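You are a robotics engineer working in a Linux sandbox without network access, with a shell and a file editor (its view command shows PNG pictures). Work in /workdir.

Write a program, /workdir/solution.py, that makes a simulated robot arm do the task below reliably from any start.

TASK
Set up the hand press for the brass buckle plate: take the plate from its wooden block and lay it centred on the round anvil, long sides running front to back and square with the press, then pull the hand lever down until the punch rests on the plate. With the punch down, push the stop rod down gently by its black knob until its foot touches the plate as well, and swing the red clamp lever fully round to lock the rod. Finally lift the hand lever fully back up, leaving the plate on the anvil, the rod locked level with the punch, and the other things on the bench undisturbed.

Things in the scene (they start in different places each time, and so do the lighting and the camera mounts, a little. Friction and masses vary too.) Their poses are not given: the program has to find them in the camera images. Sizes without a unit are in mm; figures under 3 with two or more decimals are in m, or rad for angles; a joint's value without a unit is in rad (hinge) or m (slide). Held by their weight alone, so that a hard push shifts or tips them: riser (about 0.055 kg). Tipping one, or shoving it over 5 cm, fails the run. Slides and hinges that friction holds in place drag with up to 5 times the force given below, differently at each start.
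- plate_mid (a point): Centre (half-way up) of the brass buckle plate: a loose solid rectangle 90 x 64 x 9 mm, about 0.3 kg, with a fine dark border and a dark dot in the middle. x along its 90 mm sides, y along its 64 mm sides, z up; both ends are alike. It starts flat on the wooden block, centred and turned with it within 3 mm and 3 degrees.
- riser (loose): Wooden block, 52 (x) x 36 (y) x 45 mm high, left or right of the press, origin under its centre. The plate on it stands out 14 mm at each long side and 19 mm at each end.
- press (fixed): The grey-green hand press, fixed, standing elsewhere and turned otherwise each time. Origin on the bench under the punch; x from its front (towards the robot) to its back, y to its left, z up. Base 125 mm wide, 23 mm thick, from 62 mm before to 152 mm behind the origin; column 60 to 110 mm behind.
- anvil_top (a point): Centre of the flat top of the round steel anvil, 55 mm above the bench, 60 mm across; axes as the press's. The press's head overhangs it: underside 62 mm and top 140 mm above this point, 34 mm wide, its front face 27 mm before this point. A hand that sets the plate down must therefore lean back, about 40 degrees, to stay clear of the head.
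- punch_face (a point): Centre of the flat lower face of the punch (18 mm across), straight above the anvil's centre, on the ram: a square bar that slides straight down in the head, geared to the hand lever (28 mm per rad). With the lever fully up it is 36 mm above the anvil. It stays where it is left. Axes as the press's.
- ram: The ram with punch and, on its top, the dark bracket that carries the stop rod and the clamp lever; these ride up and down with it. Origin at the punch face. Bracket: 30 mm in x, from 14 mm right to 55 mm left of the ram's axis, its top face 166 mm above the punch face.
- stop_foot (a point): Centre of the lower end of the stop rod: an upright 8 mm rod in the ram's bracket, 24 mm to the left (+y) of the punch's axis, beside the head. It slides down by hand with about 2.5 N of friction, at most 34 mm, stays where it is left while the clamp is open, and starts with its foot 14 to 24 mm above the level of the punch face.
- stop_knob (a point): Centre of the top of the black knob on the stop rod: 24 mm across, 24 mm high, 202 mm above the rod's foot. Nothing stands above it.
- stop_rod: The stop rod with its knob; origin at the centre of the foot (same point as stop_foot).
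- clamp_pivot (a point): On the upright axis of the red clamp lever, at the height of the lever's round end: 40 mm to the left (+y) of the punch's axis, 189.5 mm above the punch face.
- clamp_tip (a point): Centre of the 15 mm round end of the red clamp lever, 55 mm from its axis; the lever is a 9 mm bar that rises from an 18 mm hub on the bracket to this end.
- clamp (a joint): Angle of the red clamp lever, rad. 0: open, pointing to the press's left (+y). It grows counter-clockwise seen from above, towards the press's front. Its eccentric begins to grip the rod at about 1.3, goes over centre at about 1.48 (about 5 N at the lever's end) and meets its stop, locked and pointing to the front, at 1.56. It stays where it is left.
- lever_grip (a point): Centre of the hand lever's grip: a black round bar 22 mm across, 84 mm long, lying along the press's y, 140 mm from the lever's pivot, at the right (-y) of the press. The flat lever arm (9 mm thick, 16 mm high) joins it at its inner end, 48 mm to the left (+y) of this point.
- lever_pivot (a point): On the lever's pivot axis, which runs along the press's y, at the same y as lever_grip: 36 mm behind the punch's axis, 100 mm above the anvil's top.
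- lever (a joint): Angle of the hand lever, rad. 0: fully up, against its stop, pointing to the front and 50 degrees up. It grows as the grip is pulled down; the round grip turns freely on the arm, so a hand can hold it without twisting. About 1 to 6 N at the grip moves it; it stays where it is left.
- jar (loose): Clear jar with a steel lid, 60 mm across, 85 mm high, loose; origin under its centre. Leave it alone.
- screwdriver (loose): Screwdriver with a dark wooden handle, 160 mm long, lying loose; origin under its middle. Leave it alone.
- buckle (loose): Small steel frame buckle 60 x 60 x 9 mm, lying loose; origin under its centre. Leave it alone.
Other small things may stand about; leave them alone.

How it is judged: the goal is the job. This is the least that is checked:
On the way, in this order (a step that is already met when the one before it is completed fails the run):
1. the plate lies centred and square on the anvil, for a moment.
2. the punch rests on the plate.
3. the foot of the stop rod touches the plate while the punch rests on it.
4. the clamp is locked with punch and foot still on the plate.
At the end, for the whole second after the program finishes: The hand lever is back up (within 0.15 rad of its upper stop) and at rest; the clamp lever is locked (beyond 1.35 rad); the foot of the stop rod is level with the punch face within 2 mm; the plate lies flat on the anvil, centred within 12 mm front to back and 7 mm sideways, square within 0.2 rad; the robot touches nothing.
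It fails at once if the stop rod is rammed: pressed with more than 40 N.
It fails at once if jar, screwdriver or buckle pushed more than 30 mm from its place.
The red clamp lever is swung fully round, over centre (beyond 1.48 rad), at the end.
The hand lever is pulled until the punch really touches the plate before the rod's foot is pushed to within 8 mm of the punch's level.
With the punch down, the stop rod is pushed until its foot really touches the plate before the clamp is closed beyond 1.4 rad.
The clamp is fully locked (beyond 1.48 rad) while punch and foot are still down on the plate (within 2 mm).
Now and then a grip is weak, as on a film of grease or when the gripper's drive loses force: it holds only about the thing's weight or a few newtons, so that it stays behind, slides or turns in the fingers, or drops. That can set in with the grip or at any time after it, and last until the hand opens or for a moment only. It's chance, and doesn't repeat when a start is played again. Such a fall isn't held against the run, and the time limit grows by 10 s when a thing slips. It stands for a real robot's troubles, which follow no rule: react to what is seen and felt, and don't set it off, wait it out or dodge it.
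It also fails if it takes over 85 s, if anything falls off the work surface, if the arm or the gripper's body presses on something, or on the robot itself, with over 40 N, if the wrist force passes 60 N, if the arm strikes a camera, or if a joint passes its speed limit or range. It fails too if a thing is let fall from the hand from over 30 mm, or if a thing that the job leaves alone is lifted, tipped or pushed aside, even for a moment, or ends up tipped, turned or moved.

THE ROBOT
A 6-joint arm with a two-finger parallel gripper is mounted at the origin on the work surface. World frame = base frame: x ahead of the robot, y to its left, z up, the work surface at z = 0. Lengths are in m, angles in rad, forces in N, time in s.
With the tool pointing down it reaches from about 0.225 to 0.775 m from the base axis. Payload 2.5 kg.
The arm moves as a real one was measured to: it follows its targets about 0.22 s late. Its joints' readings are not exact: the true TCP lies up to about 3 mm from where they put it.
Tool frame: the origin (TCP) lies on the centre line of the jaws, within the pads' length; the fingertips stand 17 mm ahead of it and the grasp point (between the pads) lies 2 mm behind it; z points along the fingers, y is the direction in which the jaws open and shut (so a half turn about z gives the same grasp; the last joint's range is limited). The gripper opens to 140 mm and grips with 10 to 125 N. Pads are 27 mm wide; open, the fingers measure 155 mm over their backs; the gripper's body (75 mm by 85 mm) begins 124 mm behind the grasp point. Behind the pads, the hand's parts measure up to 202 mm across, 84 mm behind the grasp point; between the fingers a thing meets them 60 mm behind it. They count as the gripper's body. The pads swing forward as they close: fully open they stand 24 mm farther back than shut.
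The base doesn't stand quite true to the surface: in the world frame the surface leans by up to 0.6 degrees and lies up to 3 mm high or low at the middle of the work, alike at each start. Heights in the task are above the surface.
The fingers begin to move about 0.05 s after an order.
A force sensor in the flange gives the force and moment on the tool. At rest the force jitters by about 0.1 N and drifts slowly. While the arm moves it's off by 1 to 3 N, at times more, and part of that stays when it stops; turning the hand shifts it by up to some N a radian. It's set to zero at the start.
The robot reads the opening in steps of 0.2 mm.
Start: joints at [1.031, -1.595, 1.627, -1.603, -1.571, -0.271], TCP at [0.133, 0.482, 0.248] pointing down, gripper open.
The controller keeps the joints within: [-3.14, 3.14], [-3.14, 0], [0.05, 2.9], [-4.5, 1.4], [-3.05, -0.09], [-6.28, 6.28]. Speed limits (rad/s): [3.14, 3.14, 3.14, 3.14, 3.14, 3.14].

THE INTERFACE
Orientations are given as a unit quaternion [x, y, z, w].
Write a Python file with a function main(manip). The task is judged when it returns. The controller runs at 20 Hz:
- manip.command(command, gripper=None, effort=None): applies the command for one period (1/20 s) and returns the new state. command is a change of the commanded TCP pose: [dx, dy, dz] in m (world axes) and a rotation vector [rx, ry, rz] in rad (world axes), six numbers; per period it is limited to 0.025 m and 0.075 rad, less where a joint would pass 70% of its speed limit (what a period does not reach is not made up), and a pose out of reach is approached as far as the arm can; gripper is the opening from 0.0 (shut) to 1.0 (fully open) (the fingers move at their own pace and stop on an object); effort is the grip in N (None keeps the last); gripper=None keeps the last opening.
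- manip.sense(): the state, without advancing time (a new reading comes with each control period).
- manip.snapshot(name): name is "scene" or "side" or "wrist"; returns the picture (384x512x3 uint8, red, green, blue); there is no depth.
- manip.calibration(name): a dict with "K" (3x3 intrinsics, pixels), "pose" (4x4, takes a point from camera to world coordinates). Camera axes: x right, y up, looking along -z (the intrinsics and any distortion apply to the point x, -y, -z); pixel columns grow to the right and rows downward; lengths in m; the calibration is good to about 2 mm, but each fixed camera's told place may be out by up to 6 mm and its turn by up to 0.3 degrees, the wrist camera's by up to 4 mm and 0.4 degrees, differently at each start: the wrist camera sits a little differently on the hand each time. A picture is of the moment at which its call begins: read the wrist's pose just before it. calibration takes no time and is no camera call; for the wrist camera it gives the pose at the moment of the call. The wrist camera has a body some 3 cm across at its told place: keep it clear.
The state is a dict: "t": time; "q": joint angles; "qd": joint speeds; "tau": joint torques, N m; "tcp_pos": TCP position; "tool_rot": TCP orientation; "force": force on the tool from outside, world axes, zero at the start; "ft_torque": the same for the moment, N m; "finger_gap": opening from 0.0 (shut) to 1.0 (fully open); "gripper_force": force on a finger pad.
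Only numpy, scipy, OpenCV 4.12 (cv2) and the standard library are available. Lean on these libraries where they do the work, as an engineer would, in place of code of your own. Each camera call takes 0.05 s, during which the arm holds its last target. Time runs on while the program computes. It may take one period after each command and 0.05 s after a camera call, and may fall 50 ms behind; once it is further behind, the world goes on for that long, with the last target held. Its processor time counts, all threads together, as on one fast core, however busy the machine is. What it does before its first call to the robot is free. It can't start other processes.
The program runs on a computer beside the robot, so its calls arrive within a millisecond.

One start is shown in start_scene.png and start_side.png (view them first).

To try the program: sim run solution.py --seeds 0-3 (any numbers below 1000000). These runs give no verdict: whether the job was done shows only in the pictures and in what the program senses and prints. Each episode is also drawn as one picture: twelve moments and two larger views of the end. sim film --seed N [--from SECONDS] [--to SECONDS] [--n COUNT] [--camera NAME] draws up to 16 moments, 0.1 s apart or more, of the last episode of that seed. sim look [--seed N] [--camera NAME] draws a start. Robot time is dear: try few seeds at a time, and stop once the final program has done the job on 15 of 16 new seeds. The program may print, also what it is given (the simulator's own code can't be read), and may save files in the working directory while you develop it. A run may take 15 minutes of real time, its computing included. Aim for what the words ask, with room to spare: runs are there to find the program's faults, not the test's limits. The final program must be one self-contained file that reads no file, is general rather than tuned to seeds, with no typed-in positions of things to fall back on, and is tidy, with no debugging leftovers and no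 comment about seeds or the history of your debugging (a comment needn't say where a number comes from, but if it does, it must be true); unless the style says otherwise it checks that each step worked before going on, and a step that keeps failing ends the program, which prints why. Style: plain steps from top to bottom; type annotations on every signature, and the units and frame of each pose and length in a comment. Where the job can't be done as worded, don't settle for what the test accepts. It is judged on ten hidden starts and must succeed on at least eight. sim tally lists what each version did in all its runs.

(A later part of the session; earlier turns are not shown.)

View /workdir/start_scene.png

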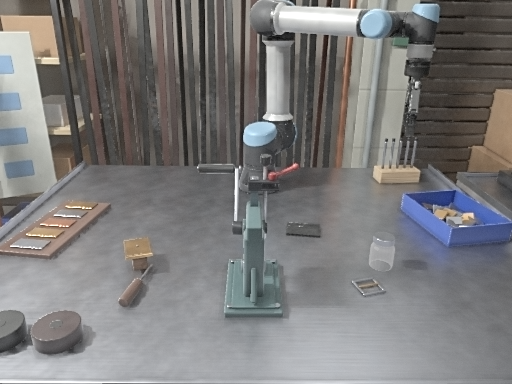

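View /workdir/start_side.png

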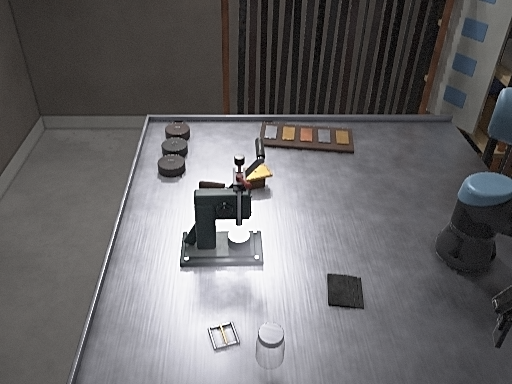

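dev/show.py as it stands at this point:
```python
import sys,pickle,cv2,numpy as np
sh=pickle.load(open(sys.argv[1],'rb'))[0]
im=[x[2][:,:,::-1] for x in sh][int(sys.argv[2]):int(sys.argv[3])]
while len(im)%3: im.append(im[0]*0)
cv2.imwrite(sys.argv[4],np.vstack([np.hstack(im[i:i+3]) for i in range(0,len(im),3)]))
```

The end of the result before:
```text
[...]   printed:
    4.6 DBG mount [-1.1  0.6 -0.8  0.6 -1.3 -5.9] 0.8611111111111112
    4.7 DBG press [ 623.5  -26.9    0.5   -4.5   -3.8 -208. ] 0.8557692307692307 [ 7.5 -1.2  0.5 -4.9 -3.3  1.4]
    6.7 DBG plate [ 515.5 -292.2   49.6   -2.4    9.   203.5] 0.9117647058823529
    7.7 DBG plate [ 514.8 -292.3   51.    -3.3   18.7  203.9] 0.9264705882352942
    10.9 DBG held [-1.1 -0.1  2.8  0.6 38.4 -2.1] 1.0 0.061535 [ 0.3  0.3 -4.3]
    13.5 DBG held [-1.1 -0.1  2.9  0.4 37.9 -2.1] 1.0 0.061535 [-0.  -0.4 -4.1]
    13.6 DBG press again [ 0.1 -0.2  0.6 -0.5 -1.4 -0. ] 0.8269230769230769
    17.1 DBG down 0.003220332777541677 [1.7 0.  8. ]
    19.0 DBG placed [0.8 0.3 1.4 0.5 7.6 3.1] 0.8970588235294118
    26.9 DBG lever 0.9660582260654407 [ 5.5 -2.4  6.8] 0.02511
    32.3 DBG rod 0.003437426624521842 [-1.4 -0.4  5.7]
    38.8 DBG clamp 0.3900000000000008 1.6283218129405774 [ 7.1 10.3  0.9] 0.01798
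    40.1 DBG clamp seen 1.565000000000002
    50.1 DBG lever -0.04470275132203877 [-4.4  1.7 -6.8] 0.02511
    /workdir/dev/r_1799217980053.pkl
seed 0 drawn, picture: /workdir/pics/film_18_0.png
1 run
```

View /workdir/pics/film_18_0.png

```bash
cd /workdir; python3 -c "import matplotlib; print(matplotlib.__version__)"; cat > dev/lg.py <<'E'
import sys,pickle,numpy as np
from scipy.spatial.transform import Rotation as R
np.set_printoptions(precision=1,suppress=True,linewidth=200)
sh,log=pickle.load(open(sys.argv[1],'rb'))
for a,b in zip(sys.argv[2::2],sys.argv[3::2]):
    print('--')
    for st,c,g,fb,fz,n in log:
        if float(a)<=st['t']<=float(b): print('%.2f'%st['t'],n,st['tcp_pos']*1e3,st['force']-R.from_quat(st['tool_rot']).apply(fb)-fz,'%.1f %.1f'%(st['finger_gap']*140,st['gripper_force']))
E
f=$(ls dev/r_*.pkl|tail -1); python3 dev/lg.py $f 15.9 17.4 25.2 27.3 30.6 32.6 35.5 39.1 48.6 50.4; python3 dev/show.py $f 2 14 dev/m.png
```

View /workdir/dev/m.png

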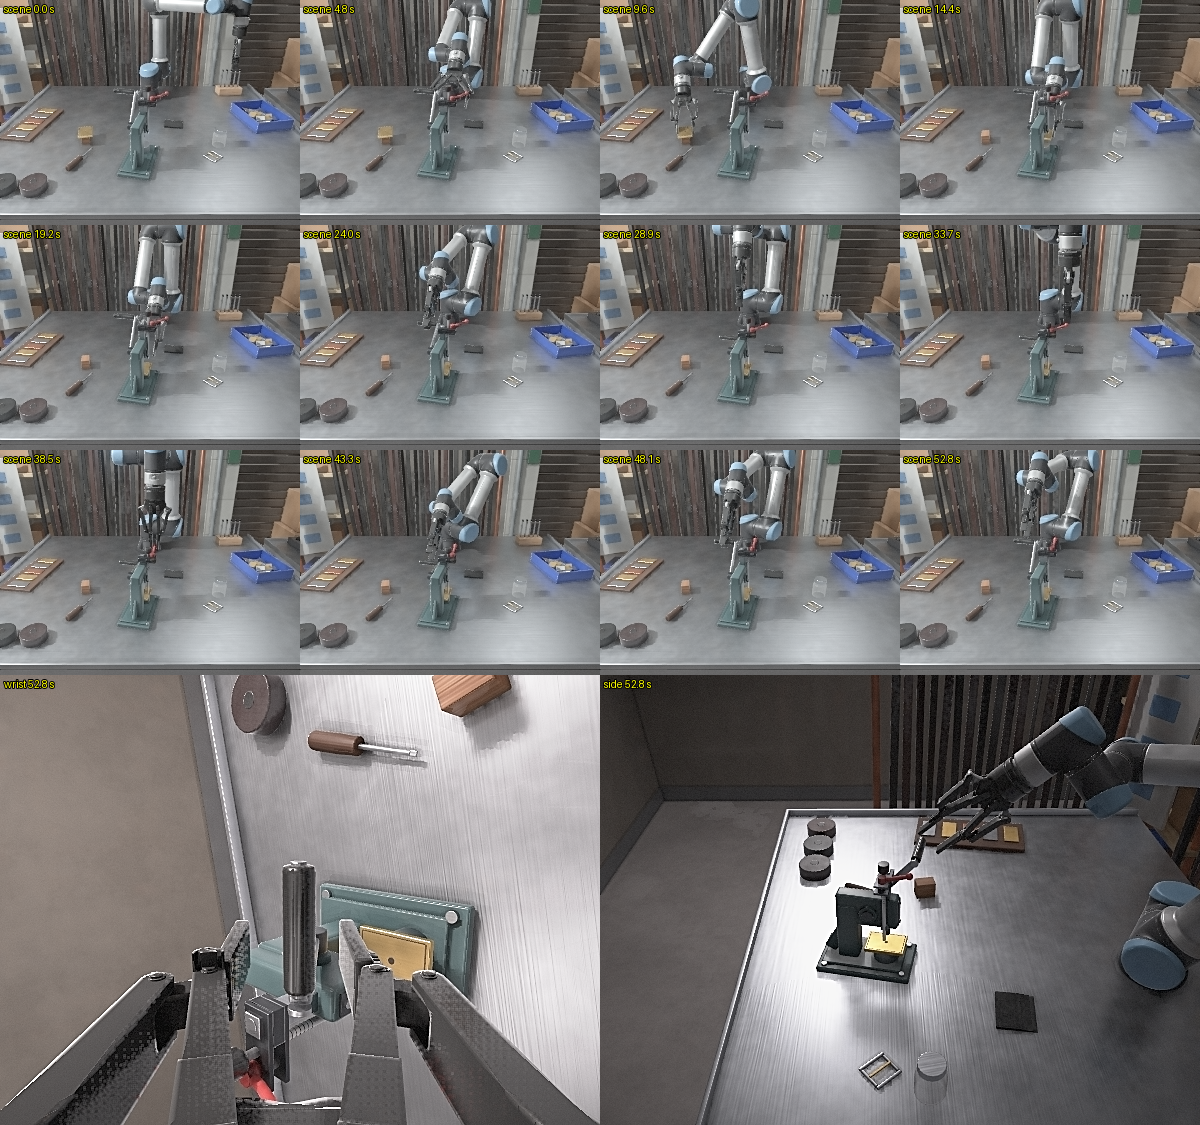

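```text
--
15.92 push [624.  -26.7  74.5] [-0.1  0.2  0.1] 61.5 60.6
15.97 push [624.  -26.7  74. ] [0.1 0.5 0. ] 61.5 60.6
16.02 push [624.  -26.7  73.3] [-0.1  0.3  0.2] 61.5 60.6
16.07 push [624.  -26.7  72.5] [0.4 0.1 0.1] 61.5 60.6
16.12 push [624.  -26.7  71.6] [0.2 0.4 0.3] 61.5 60.6
16.17 push [624.  -26.7  70.7] [0.2 0.2 0.1] 61.5 60.6
16.22 push [624.  -26.7  69.8] [0.2 0.2 0.4] 61.5 60.6
16.27 push [624.  -26.7  68.8] [ 0.3 -0.1  0.7] 61.5 60.6
16.32 push [624.  -26.7  68. ] [-0.2  0.3  0.5] 61.5 60.6
16.37 push [624.  -26.7  67.2] [-0.2 -0.2  0.5] 61.5 60.6
16.42 push [624.  -26.8  66.4] [-0.1 -0.2  0.2] 61.5 60.6
16.47 push [624.  -26.7  65.8] [0.2 0.1 0.2] 61.5 60.6
16.52 push [624.  -26.8  65.4] [-0.2  0.6  2.2] 61.5 60.8
16.57 push [624.2 -26.8  65.3] [-0.4  0.9  4.5] 61.5 61.0
16.62 push [624.3 -26.8  65.2] [-1.1  0.7  6.4] 61.5 61.1
16.67 push [624.4 -26.8  65.1] [-1.6  1.   7.9] 61.5 61.3
16.72 push [624.5 -26.9  65.1] [-2.1  1.4  9.3] 61.5 61.4
16.77 push [624.6 -26.9  65. ] [-2.5  0.9 10.3] 61.5 61.5
16.82 push [624.7 -26.9  65. ] [-2.5  1.2 11.5] 61.5 61.6
16.87 push [624.8 -26.9  64.9] [-2.8  1.2 12.8] 61.5 61.7
16.92 push [624.9 -26.9  64.9] [-3.1  1.1 14.1] 61.5 61.8
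16.97 push [624.9 -26.9  64.9] [-2.9  0.8 13.5] 61.5 61.8
17.02 push [624.9 -26.9  65. ] [ 0.2  0.5 10.4] 61.5 61.5
17.07 push [624.8 -26.9  65.1] [1.7 0.  8. ] 61.5 61.2
17.12 set_jaws [624.7 -26.9  65.1] [1.6 0.2 7.4] 61.5 61.1
17.17 set_jaws [624.4 -26.9  64.8] [0.2 0.2 4. ] 64.3 0.0
17.22 set_jaws [624.4 -26.8  64.8] [0.4 0.3 3.7] 67.3 0.0
17.27 set_jaws [624.4 -26.8  64.8] [0.4 0.3 3.6] 70.2 0.0
17.32 set_jaws [624.4 -26.8  64.9] [0.5 0.1 3.7] 73.2 0.0
17.37 set_jaws [624.4 -26.8  64.9] [0.3 0.1 3.7] 76.1 0.0
--
25.22 push [503.  -93.  148.7] [ 0.  -1.6  1.2] 25.0 0.5
25.27 push [503.  -93.  147.9] [ 0.3 -2.3  0.7] 25.0 0.6
25.32 push [503.  -93.  147.3] [ 0.3 -1.7  1.1] 25.0 0.6
25.37 push [503.  -93.  146.8] [ 0.3 -1.8  1.2] 25.0 0.6
25.42 push [503.  -93.  146.4] [ 0.7 -1.7  1.2] 25.0 0.6
25.47 push [503.  -93.  146.1] [ 0.5 -1.8  1.2] 25.0 0.5
25.52 push [503.1 -93.  145.8] [ 0.3 -1.6  1.2] 25.0 0.5
25.57 push [503.1 -93.  145.5] [ 0.3 -2.   1. ] 25.0 0.5
25.62 push [503.1 -93.  145.3] [ 0.4 -1.8  1.3] 25.0 0.5
25.67 push [503.1 -93.  145.1] [ 0.2 -1.7  1.5] 25.0 0.5
25.72 push [503.1 -93.  144.8] [-0.3 -1.2  1.6] 25.0 0.4
25.77 push [503.1 -93.  144.6] [-0.1 -1.6  2.3] 25.0 0.6
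25.82 push [503.2 -93.  144.5] [-0.3 -1.5  2.7] 25.0 0.8
25.87 push [503.2 -93.  144.4] [ 0.1 -1.4  3.1] 25.0 1.1
25.92 push [503.3 -93.  144.3] [ 0.6 -1.4  3.3] 25.0 1.4
25.97 push [503.3 -93.  144.2] [ 0.7 -1.7  4.3] 25.0 1.6
26.02 push [503.4 -93.1 144. ] [ 1.1 -1.6  4.7] 25.0 1.9
26.07 push [503.4 -93.1 143.9] [ 1.5 -1.8  5.4] 25.0 2.2
26.12 push [503.5 -93.1 143.8] [ 1.8 -1.8  5.5] 25.0 2.4
26.17 push [503.5 -93.1 143.7] [ 2.  -1.8  5.9] 25.0 2.7
26.22 push [503.6 -93.1 143.6] [ 2.1 -1.8  5.9] 25.0 3.0
26.27 push [503.7 -93.1 143.5] [ 2.5 -2.   6.4] 25.0 3.3
26.32 push [503.7 -93.2 143.4] [ 2.8 -2.1  6.7] 25.0 3.5
26.37 push [503.8 -93.2 143.3] [ 3.1 -2.3  7.2] 25.0 3.8
26.42 push [503.8 -93.2 143.1] [ 3.4 -2.3  7.6] 25.0 4.1
26.47 push [503.9 -93.2 143. ] [ 3.9 -2.3  8.2] 25.0 4.3
26.52 push [503.9 -93.2 142.9] [ 3.7 -2.   8.6] 25.0 4.6
26.57 push [504.  -93.2 142.8] [ 4.1 -2.3  9.1] 25.1 4.9
26.62 push [504.  -93.2 142.7] [ 4.3 -2.3  9.2] 25.1 5.2
26.67 push [504.1 -93.2 142.6] [ 4.8 -2.2  9.7] 25.1 5.4
26.72 push [504.2 -93.3 142.5] [ 5.1 -2.3 10.1] 25.1 5.7
26.77 push [504.2 -93.3 142.3] [ 5.6 -2.6 10.5] 25.1 6.0
26.82 push [504.2 -93.3 142.3] [ 6.  -2.6 10.4] 25.1 6.1
26.87 push [504.2 -93.2 142.5] [ 5.9 -2.7  8.1] 25.1 5.3
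26.92 push [504.  -93.2 142.7] [ 5.5 -2.4  6.8] 25.1 4.5
26.97 set_jaws [503.9 -93.2 142.9] [ 4.7 -2.1  6.1] 25.1 4.0
27.02 set_jaws [503.5 -93.  142.2] [ 0.1 -0.8 -0.1] 29.8 0.0
27.07 set_jaws [503.3 -92.9 142.1] [ 0.3 -0.6 -0.2] 34.9 0.0
27.12 set_jaws [503.3 -92.9 142.2] [ 0.4 -0.5 -0.4] 39.8 0.0
27.17 set_jaws [503.3 -92.9 142.2] [ 0.2 -0.6 -0.1] 44.8 0.0
27.22 set_jaws [503.3 -92.9 142.3] [ 0.2 -0.5 -0.2] 49.8 0.0
27.27 set_jaws [503.3 -92.9 142.3] [ 0.3 -0.4  0.1] 50.1 0.0
--
30.62 push [627.4  -1.9 310.7] [ 0.5 -0.4  0.6] 0.0 0.0
30.67 push [627.4  -1.9 309.5] [ 0.3 -0.3  0.7] 0.0 0.0
30.72 push [627.4  -1.9 308.2] [-0.   0.1  0.5] 0.0 0.0
30.77 push [627.5  -1.9 307. ] [-0.4 -0.1  2.3] 0.0 1.1
30.82 push [627.5  -1.9 305.9] [ 0.1 -0.3  2.5] 0.0 0.8
30.87 push [627.5  -1.9 304.7] [-0.1 -0.4  2.6] 0.0 0.8
30.92 push [627.5  -1.9 303.4] [-0.2 -0.6  2.3] 0.0 0.8
30.97 push [627.5  -2.  302.2] [-0.4 -0.3  1.9] 0.0 0.8
31.02 push [627.5  -2.  300.9] [ 0.  -0.4  2. ] 0.0 0.8
31.07 push [627.5  -2.  299.7] [-0.2 -0.6  2. ] 0.0 0.8
31.12 push [627.5  -2.  298.4] [-0.2 -0.7  1.8] 0.0 0.8
31.17 push [627.5  -2.  297.2] [-0.  -0.3  2. ] 0.0 0.8
31.22 push [627.5  -2.  295.9] [ 0.2 -0.5  1.9] 0.0 0.8
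31.27 push [627.5  -2.  294.7] [ 0.3 -0.3  1.2] 0.0 0.8
31.32 push [627.5  -2.  293.5] [ 0.2 -0.4  1.7] 0.0 0.8
31.37 push [627.5  -2.  292.4] [-0.4 -0.6  1.9] 0.0 0.8
31.42 push [627.5  -2.  291.4] [ 0.1 -0.5  1.7] 0.0 0.8
31.47 push [627.5  -2.  290.6] [-0.6 -0.1  2. ] 0.0 0.8
31.52 push [627.5  -2.  289.8] [-0.4 -0.4  2.1] 0.0 0.8
31.57 push [627.5  -2.  289.2] [-0.4 -0.5  2.2] 0.0 0.8
31.62 push [627.5  -2.  288.7] [-0.5 -0.7  2.1] 0.0 0.8
31.67 push [627.5  -2.  288.3] [-0.3 -0.5  2. ] 0.0 0.8
31.72 push [627.5  -2.  287.9] [-0.2 -0.2  1.9] 0.0 0.8
31.77 push [627.5  -2.  287.6] [-0.2 -0.2  1.9] 0.0 0.8
31.82 push [627.5  -2.  287.4] [-0.1 -0.4  2.3] 0.0 0.8
31.87 push [627.5  -2.  287.1] [-0.1 -0.4  2. ] 0.0 0.8
31.92 push [627.5  -2.1 286.9] [-0.6 -0.3  4.9] 0.0 2.3
31.97 push [627.5  -2.1 286.9] [-1.1 -0.5  6. ] 0.0 2.8
32.02 push [627.5  -2.1 286.9] [-1.4 -0.2  7.9] 0.0 3.6
32.07 push [627.5  -2.1 286.8] [-1.8 -0.1  9.3] 0.0 4.4
32.12 push [627.6  -2.1 286.8] [-2.4  0.  10.9] 0.0 5.2
32.17 push [627.5  -2.1 286.8] [-2.1 -0.1 10. ] 0.0 4.7
32.22 push [627.5  -2.  286.8] [-1.3 -0.3  7.2] 0.0 3.4
32.27 push [627.5  -2.  286.9] [-1.4 -0.4  5.7] 0.0 2.5
32.32 move [627.5  -2.  286.9] [-0.8 -0.3  4.4] 0.0 2.0
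32.37 move [627.5  -2.  287. ] [-0.7 -0.3  2.4] 0.0 0.9
32.42 move [627.4  -2.  287.2] [ 0.6 -0.1 -0. ] 0.0 0.0
32.47 move [627.4  -2.  288.1] [ 0.1 -0.3 -0.1] 0.0 0.0
32.52 move [627.4  -2.  289.8] [ 0.3 -0.4 -0.5] 0.0 0.0
32.57 move [627.5  -2.  291.8] [ 0.5 -0.6  0.1] 0.0 0.0
--
35.52 push [590.7  50.5 258.7] [2.3 1.9 1. ] 18.0 1.3
35.57 push [589.2  48.8 258.7] [2.4 1.3 1.1] 18.0 1.3
35.62 push [587.8  47.1 258.7] [2.  2.6 1. ] 18.0 1.3
35.67 push [586.5  45.3 258.7] [2.1 2.4 1.5] 18.0 1.3
35.72 push [585.2  43.5 258.7] [1.3 2.9 1.3] 18.0 1.3
35.77 push [584.   41.6 258.7] [2.  2.1 0.7] 18.0 1.3
35.82 push [583.   39.7 258.7] [1.4 2.6 1. ] 18.0 1.3
35.87 push [582.1  37.9 258.8] [2.  2.9 1.6] 18.0 1.2
35.92 push [581.3  36.3 258.8] [1.8 2.1 2.1] 18.0 1.2
35.97 push [580.6  34.8 258.8] [2.3 2.2 2.1] 18.0 1.2
36.02 push [580.1  33.6 258.8] [2.1 1.9 2.2] 18.0 1.2
36.07 push [579.6  32.5 258.8] [2.9 2.8 1.7] 18.0 1.2
36.12 push [579.3  31.6 258.8] [2.3 2.  1.7] 18.0 1.2
36.17 push [579.   30.9 258.8] [2.9 2.2 1.8] 18.0 1.1
36.22 push [578.8  30.2 258.8] [2.7 2.  1.5] 18.0 1.1
36.27 push [578.6  29.7 258.8] [2.2 2.1 1.2] 18.0 1.1
36.32 push [578.5  29.3 258.8] [2.6 2.3 1.3] 18.0 1.1
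36.37 push [578.4  29.  258.8] [2.3 1.9 1.3] 18.0 1.1
36.42 push [578.3  28.7 258.8] [2.1 2.5 1.2] 18.0 1.1
36.47 push [578.2  28.4 258.8] [2.5 2.4 1.4] 18.0 1.1
36.52 push [578.2  28.2 258.8] [2.9 2.1 1.2] 18.0 1.1
36.57 push [578.1  28.  258.8] [2.6 2.4 1.7] 18.0 1.1
36.62 push [578.   27.8 258.8] [2.3 2.6 1.8] 18.0 1.1
36.67 push [578.   27.5 258.8] [2.3 2.3 1.3] 18.0 1.1
36.72 push [577.9  27.4 258.8] [2.2 2.3 1.5] 18.0 1.1
36.77 push [577.9  27.2 258.8] [2.3 2.  1.5] 18.0 1.1
36.82 push [577.8  27.  258.8] [2.9 2.  1.7] 18.0 1.1
36.87 push [577.8  26.8 258.8] [2.6 2.2 1.7] 18.0 1.1
36.92 push [577.7  26.6 258.8] [3.2 2.5 1.7] 18.0 1.1
36.97 push [577.7  26.4 258.8] [2.8 2.4 1.6] 18.0 1.1
37.02 push [577.6  26.2 258.8] [3.  2.4 1.4] 18.0 1.1
37.07 push [577.6  26.  258.8] [3.  2.1 1.4] 18.0 1.1
37.12 push [577.6  25.8 258.8] [2.9 2.3 1.5] 18.0 1.1
37.17 push [577.5  25.6 258.8] [2.7 2.1 1.8] 18.0 1.1
37.22 push [577.5  25.4 258.8] [2.8 1.7 2. ] 18.0 1.1
37.27 push [577.4  25.2 258.8] [2.9 1.7 1.9] 18.0 1.1
37.32 push [577.4  25.  258.8] [2.5 1.7 1.7] 18.0 1.1
37.37 push [577.3  24.8 258.8] [2.8 2.  2. ] 18.0 1.1
37.42 push [577.3  24.6 258.8] [2.9 2.1 1.8] 18.0 1.1
37.47 push [577.3  24.4 258.8] [2.9 2.2 1.7] 18.0 1.1
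37.52 push [577.2  24.2 258.8] [2.8 1.8 1.6] 18.0 1.1
37.57 push [577.2  24.  258.8] [2.8 1.9 1.3] 18.0 1.1
37.62 push [577.1  23.8 258.8] [2.9 1.8 1.3] 18.0 1.1
37.67 push [577.1  23.7 258.8] [2.8 2.3 1.8] 18.0 1.3
37.72 push [577.1  23.5 258.8] [3.  3.  1.7] 18.0 1.6
37.77 push [577.1  23.4 258.8] [3.  3.2 1.7] 18.0 2.0
37.82 push [577.1  23.3 258.8] [3.7 4.5 1.7] 18.0 2.3
37.87 push [577.1  23.2 258.8] [3.8 5.  1.6] 18.0 2.6
37.92 push [577.1  23.1 258.9] [4.2 5.7 1.7] 18.0 2.9
37.97 push [577.1  23.  258.9] [4.6 6.4 1.1] 18.0 3.2
38.02 push [577.1  22.9 258.9] [4.9 7.2 1.3] 18.0 3.6
38.07 push [577.1  22.8 258.9] [5.1 8.1 1.2] 18.0 3.9
38.12 push [577.1  22.6 258.9] [5.5 8.  0.9] 18.0 4.2
38.17 push [577.1  22.5 258.9] [6.1 8.6 1.1] 18.0 4.6
38.22 push [577.1  22.4 258.9] [6.7 8.8 1.2] 18.0 4.9
38.27 push [577.1  22.3 258.9] [7.4 9.8 0.7] 18.0 5.2
38.32 push [577.1  22.2 258.9] [ 7.7 11.   1. ] 18.0 5.6
38.37 push [577.1  22.1 258.9] [ 8.1 11.1  1.3] 18.0 5.9
38.42 push [577.1  22.  258.9] [ 8.  11.9  1.2] 18.0 6.2
38.47 push [577.1  21.9 258.9] [ 8.3 12.7  1. ] 18.0 6.6
38.52 push [577.1  21.8 258.9] [ 8.4 13.5  0.9] 18.0 6.9
38.57 push [577.1  21.7 258.9] [ 8.9 14.4  1. ] 18.0 7.2
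38.62 push [577.1  21.6 258.9] [ 8.7 14.8  0.6] 18.0 7.6
38.67 push [577.1  21.7 258.9] [ 8.4 14.5  0.3] 18.0 7.4
38.72 push [577.1  21.9 258.9] [ 7.8 12.6  1. ] 18.0 6.3
38.77 push [577.1  22.1 258.9] [ 7.1 10.3  0.9] 18.0 5.4
38.82 set_jaws [577.1  22.3 258.9] [6.3 9.6 0.8] 18.0 4.8
38.87 set_jaws [576.7  21.7 258.7] [-0.2  0.2 -0.1] 23.2 0.0
38.92 set_jaws [576.5  21.5 258.6] [0.5 0.6 0.2] 28.7 0.0
38.97 set_jaws [576.5  21.6 258.6] [0.6 1.  0.1] 34.3 0.0
39.02 set_jaws [576.5  21.6 258.6] [0.3 0.8 0.3] 39.7 0.0
39.07 set_jaws [576.5  21.7 258.6] [0.3 1.  0.3] 40.0 0.0
--
48.62 push [ 553.3 -102.7  264. ] [-4.1  1.5 -3.3] 25.1 2.6
48.67 push [ 553.4 -102.8  264.1] [-4.1  2.  -3.1] 25.1 2.6
48.72 push [ 553.6 -102.8  264.3] [-4.1  1.7 -3.2] 25.1 2.6
48.77 push [ 553.7 -102.8  264.4] [-4.   2.  -3.4] 25.1 2.6
48.82 push [ 553.9 -102.9  264.5] [-3.9  2.  -3.3] 25.1 2.6
48.87 push [ 554.  -102.9  264.6] [-3.7  2.  -2.9] 25.1 2.6
48.92 push [ 554.2 -102.9  264.7] [-3.9  2.1 -3.5] 25.1 2.6
48.97 push [ 554.3 -103.   264.9] [-4.   2.1 -3.4] 25.1 2.6
49.02 push [ 554.5 -103.   265. ] [-3.9  2.2 -3. ] 25.1 2.6
49.07 push [ 554.7 -103.   265.1] [-3.7  1.9 -2.8] 25.1 2.6
49.12 push [ 554.8 -103.1  265.2] [-4.   2.  -2.8] 25.1 2.6
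49.17 push [ 555.  -103.1  265.4] [-4.6  2.4 -2.8] 25.1 2.6
49.22 push [ 555.1 -103.1  265.5] [-4.5  2.2 -3. ] 25.1 2.6
49.27 push [ 555.3 -103.1  265.6] [-4.5  2.3 -3.2] 25.1 2.6
49.32 push [ 555.4 -103.2  265.7] [-4.3  2.1 -2.7] 25.1 2.6
49.37 push [ 555.6 -103.2  265.9] [-4.1  2.2 -2.9] 25.1 2.6
49.42 push [ 555.7 -103.2  266. ] [-4.5  2.2 -3.2] 25.1 3.0
49.47 push [ 555.8 -103.3  266. ] [-4.9  2.1 -4.2] 25.1 3.4
49.52 push [ 555.9 -103.3  265.9] [-5.8  2.2 -4.7] 25.1 3.7
49.57 push [ 556.  -103.3  265.9] [-6.3  2.3 -5.3] 25.1 4.1
49.62 push [ 556.1 -103.3  265.9] [-6.8  2.4 -5.9] 25.1 4.5
49.67 push [ 556.2 -103.3  265.9] [-7.1  2.5 -6.7] 25.1 4.9
49.72 push [ 556.3 -103.4  265.9] [-7.9  2.7 -7. ] 25.1 5.3
49.77 push [ 556.4 -103.4  265.9] [-8.7  2.4 -7.3] 25.1 5.7
49.82 push [ 556.5 -103.4  265.9] [-9.   2.8 -7.8] 25.1 6.1
49.87 push [ 556.6 -103.4  265.8] [-9.5  2.9 -8.5] 25.1 6.5
49.92 push [ 556.7 -103.4  265.8] [-10.1   2.8  -9.2] 25.1 6.9
49.97 push [ 556.8 -103.5  265.8] [-10.7   2.9  -9.6] 25.1 7.3
50.02 push [ 556.8 -103.5  265.8] [-9.4  2.6 -9. ] 25.1 6.9
50.07 push [ 556.6 -103.4  265.7] [-6.1  2.2 -8.4] 25.1 5.2
50.12 push [ 556.4 -103.4  265.8] [-4.4  1.7 -6.8] 25.1 4.2
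50.17 set_jaws [ 556.2 -103.4  265.8] [-3.8  1.7 -6.1] 25.1 3.5
50.22 set_jaws [ 556.4 -103.5  266.7] [-0.3 -0.4  0.1] 29.8 0.0
50.27 set_jaws [ 556.3 -103.5  267. ] [ 0.  -0.5  0. ] 34.9 0.0
50.32 set_jaws [ 556.2 -103.5  266.9] [ 0.3 -0.3 -0.1] 39.8 0.0
50.37 set_jaws [ 556.1 -103.5  266.9] [ 0.2 -0.4  0.1] 44.8 0.0
Traceback (most recent call last):
  File "<string>", line 1, in <module>
    import matplotlib; print(matplotlib.__version__)
    ^^^^^^^^^^^^^^^^^
ModuleNotFoundError: No module named 'matplotlib'
```

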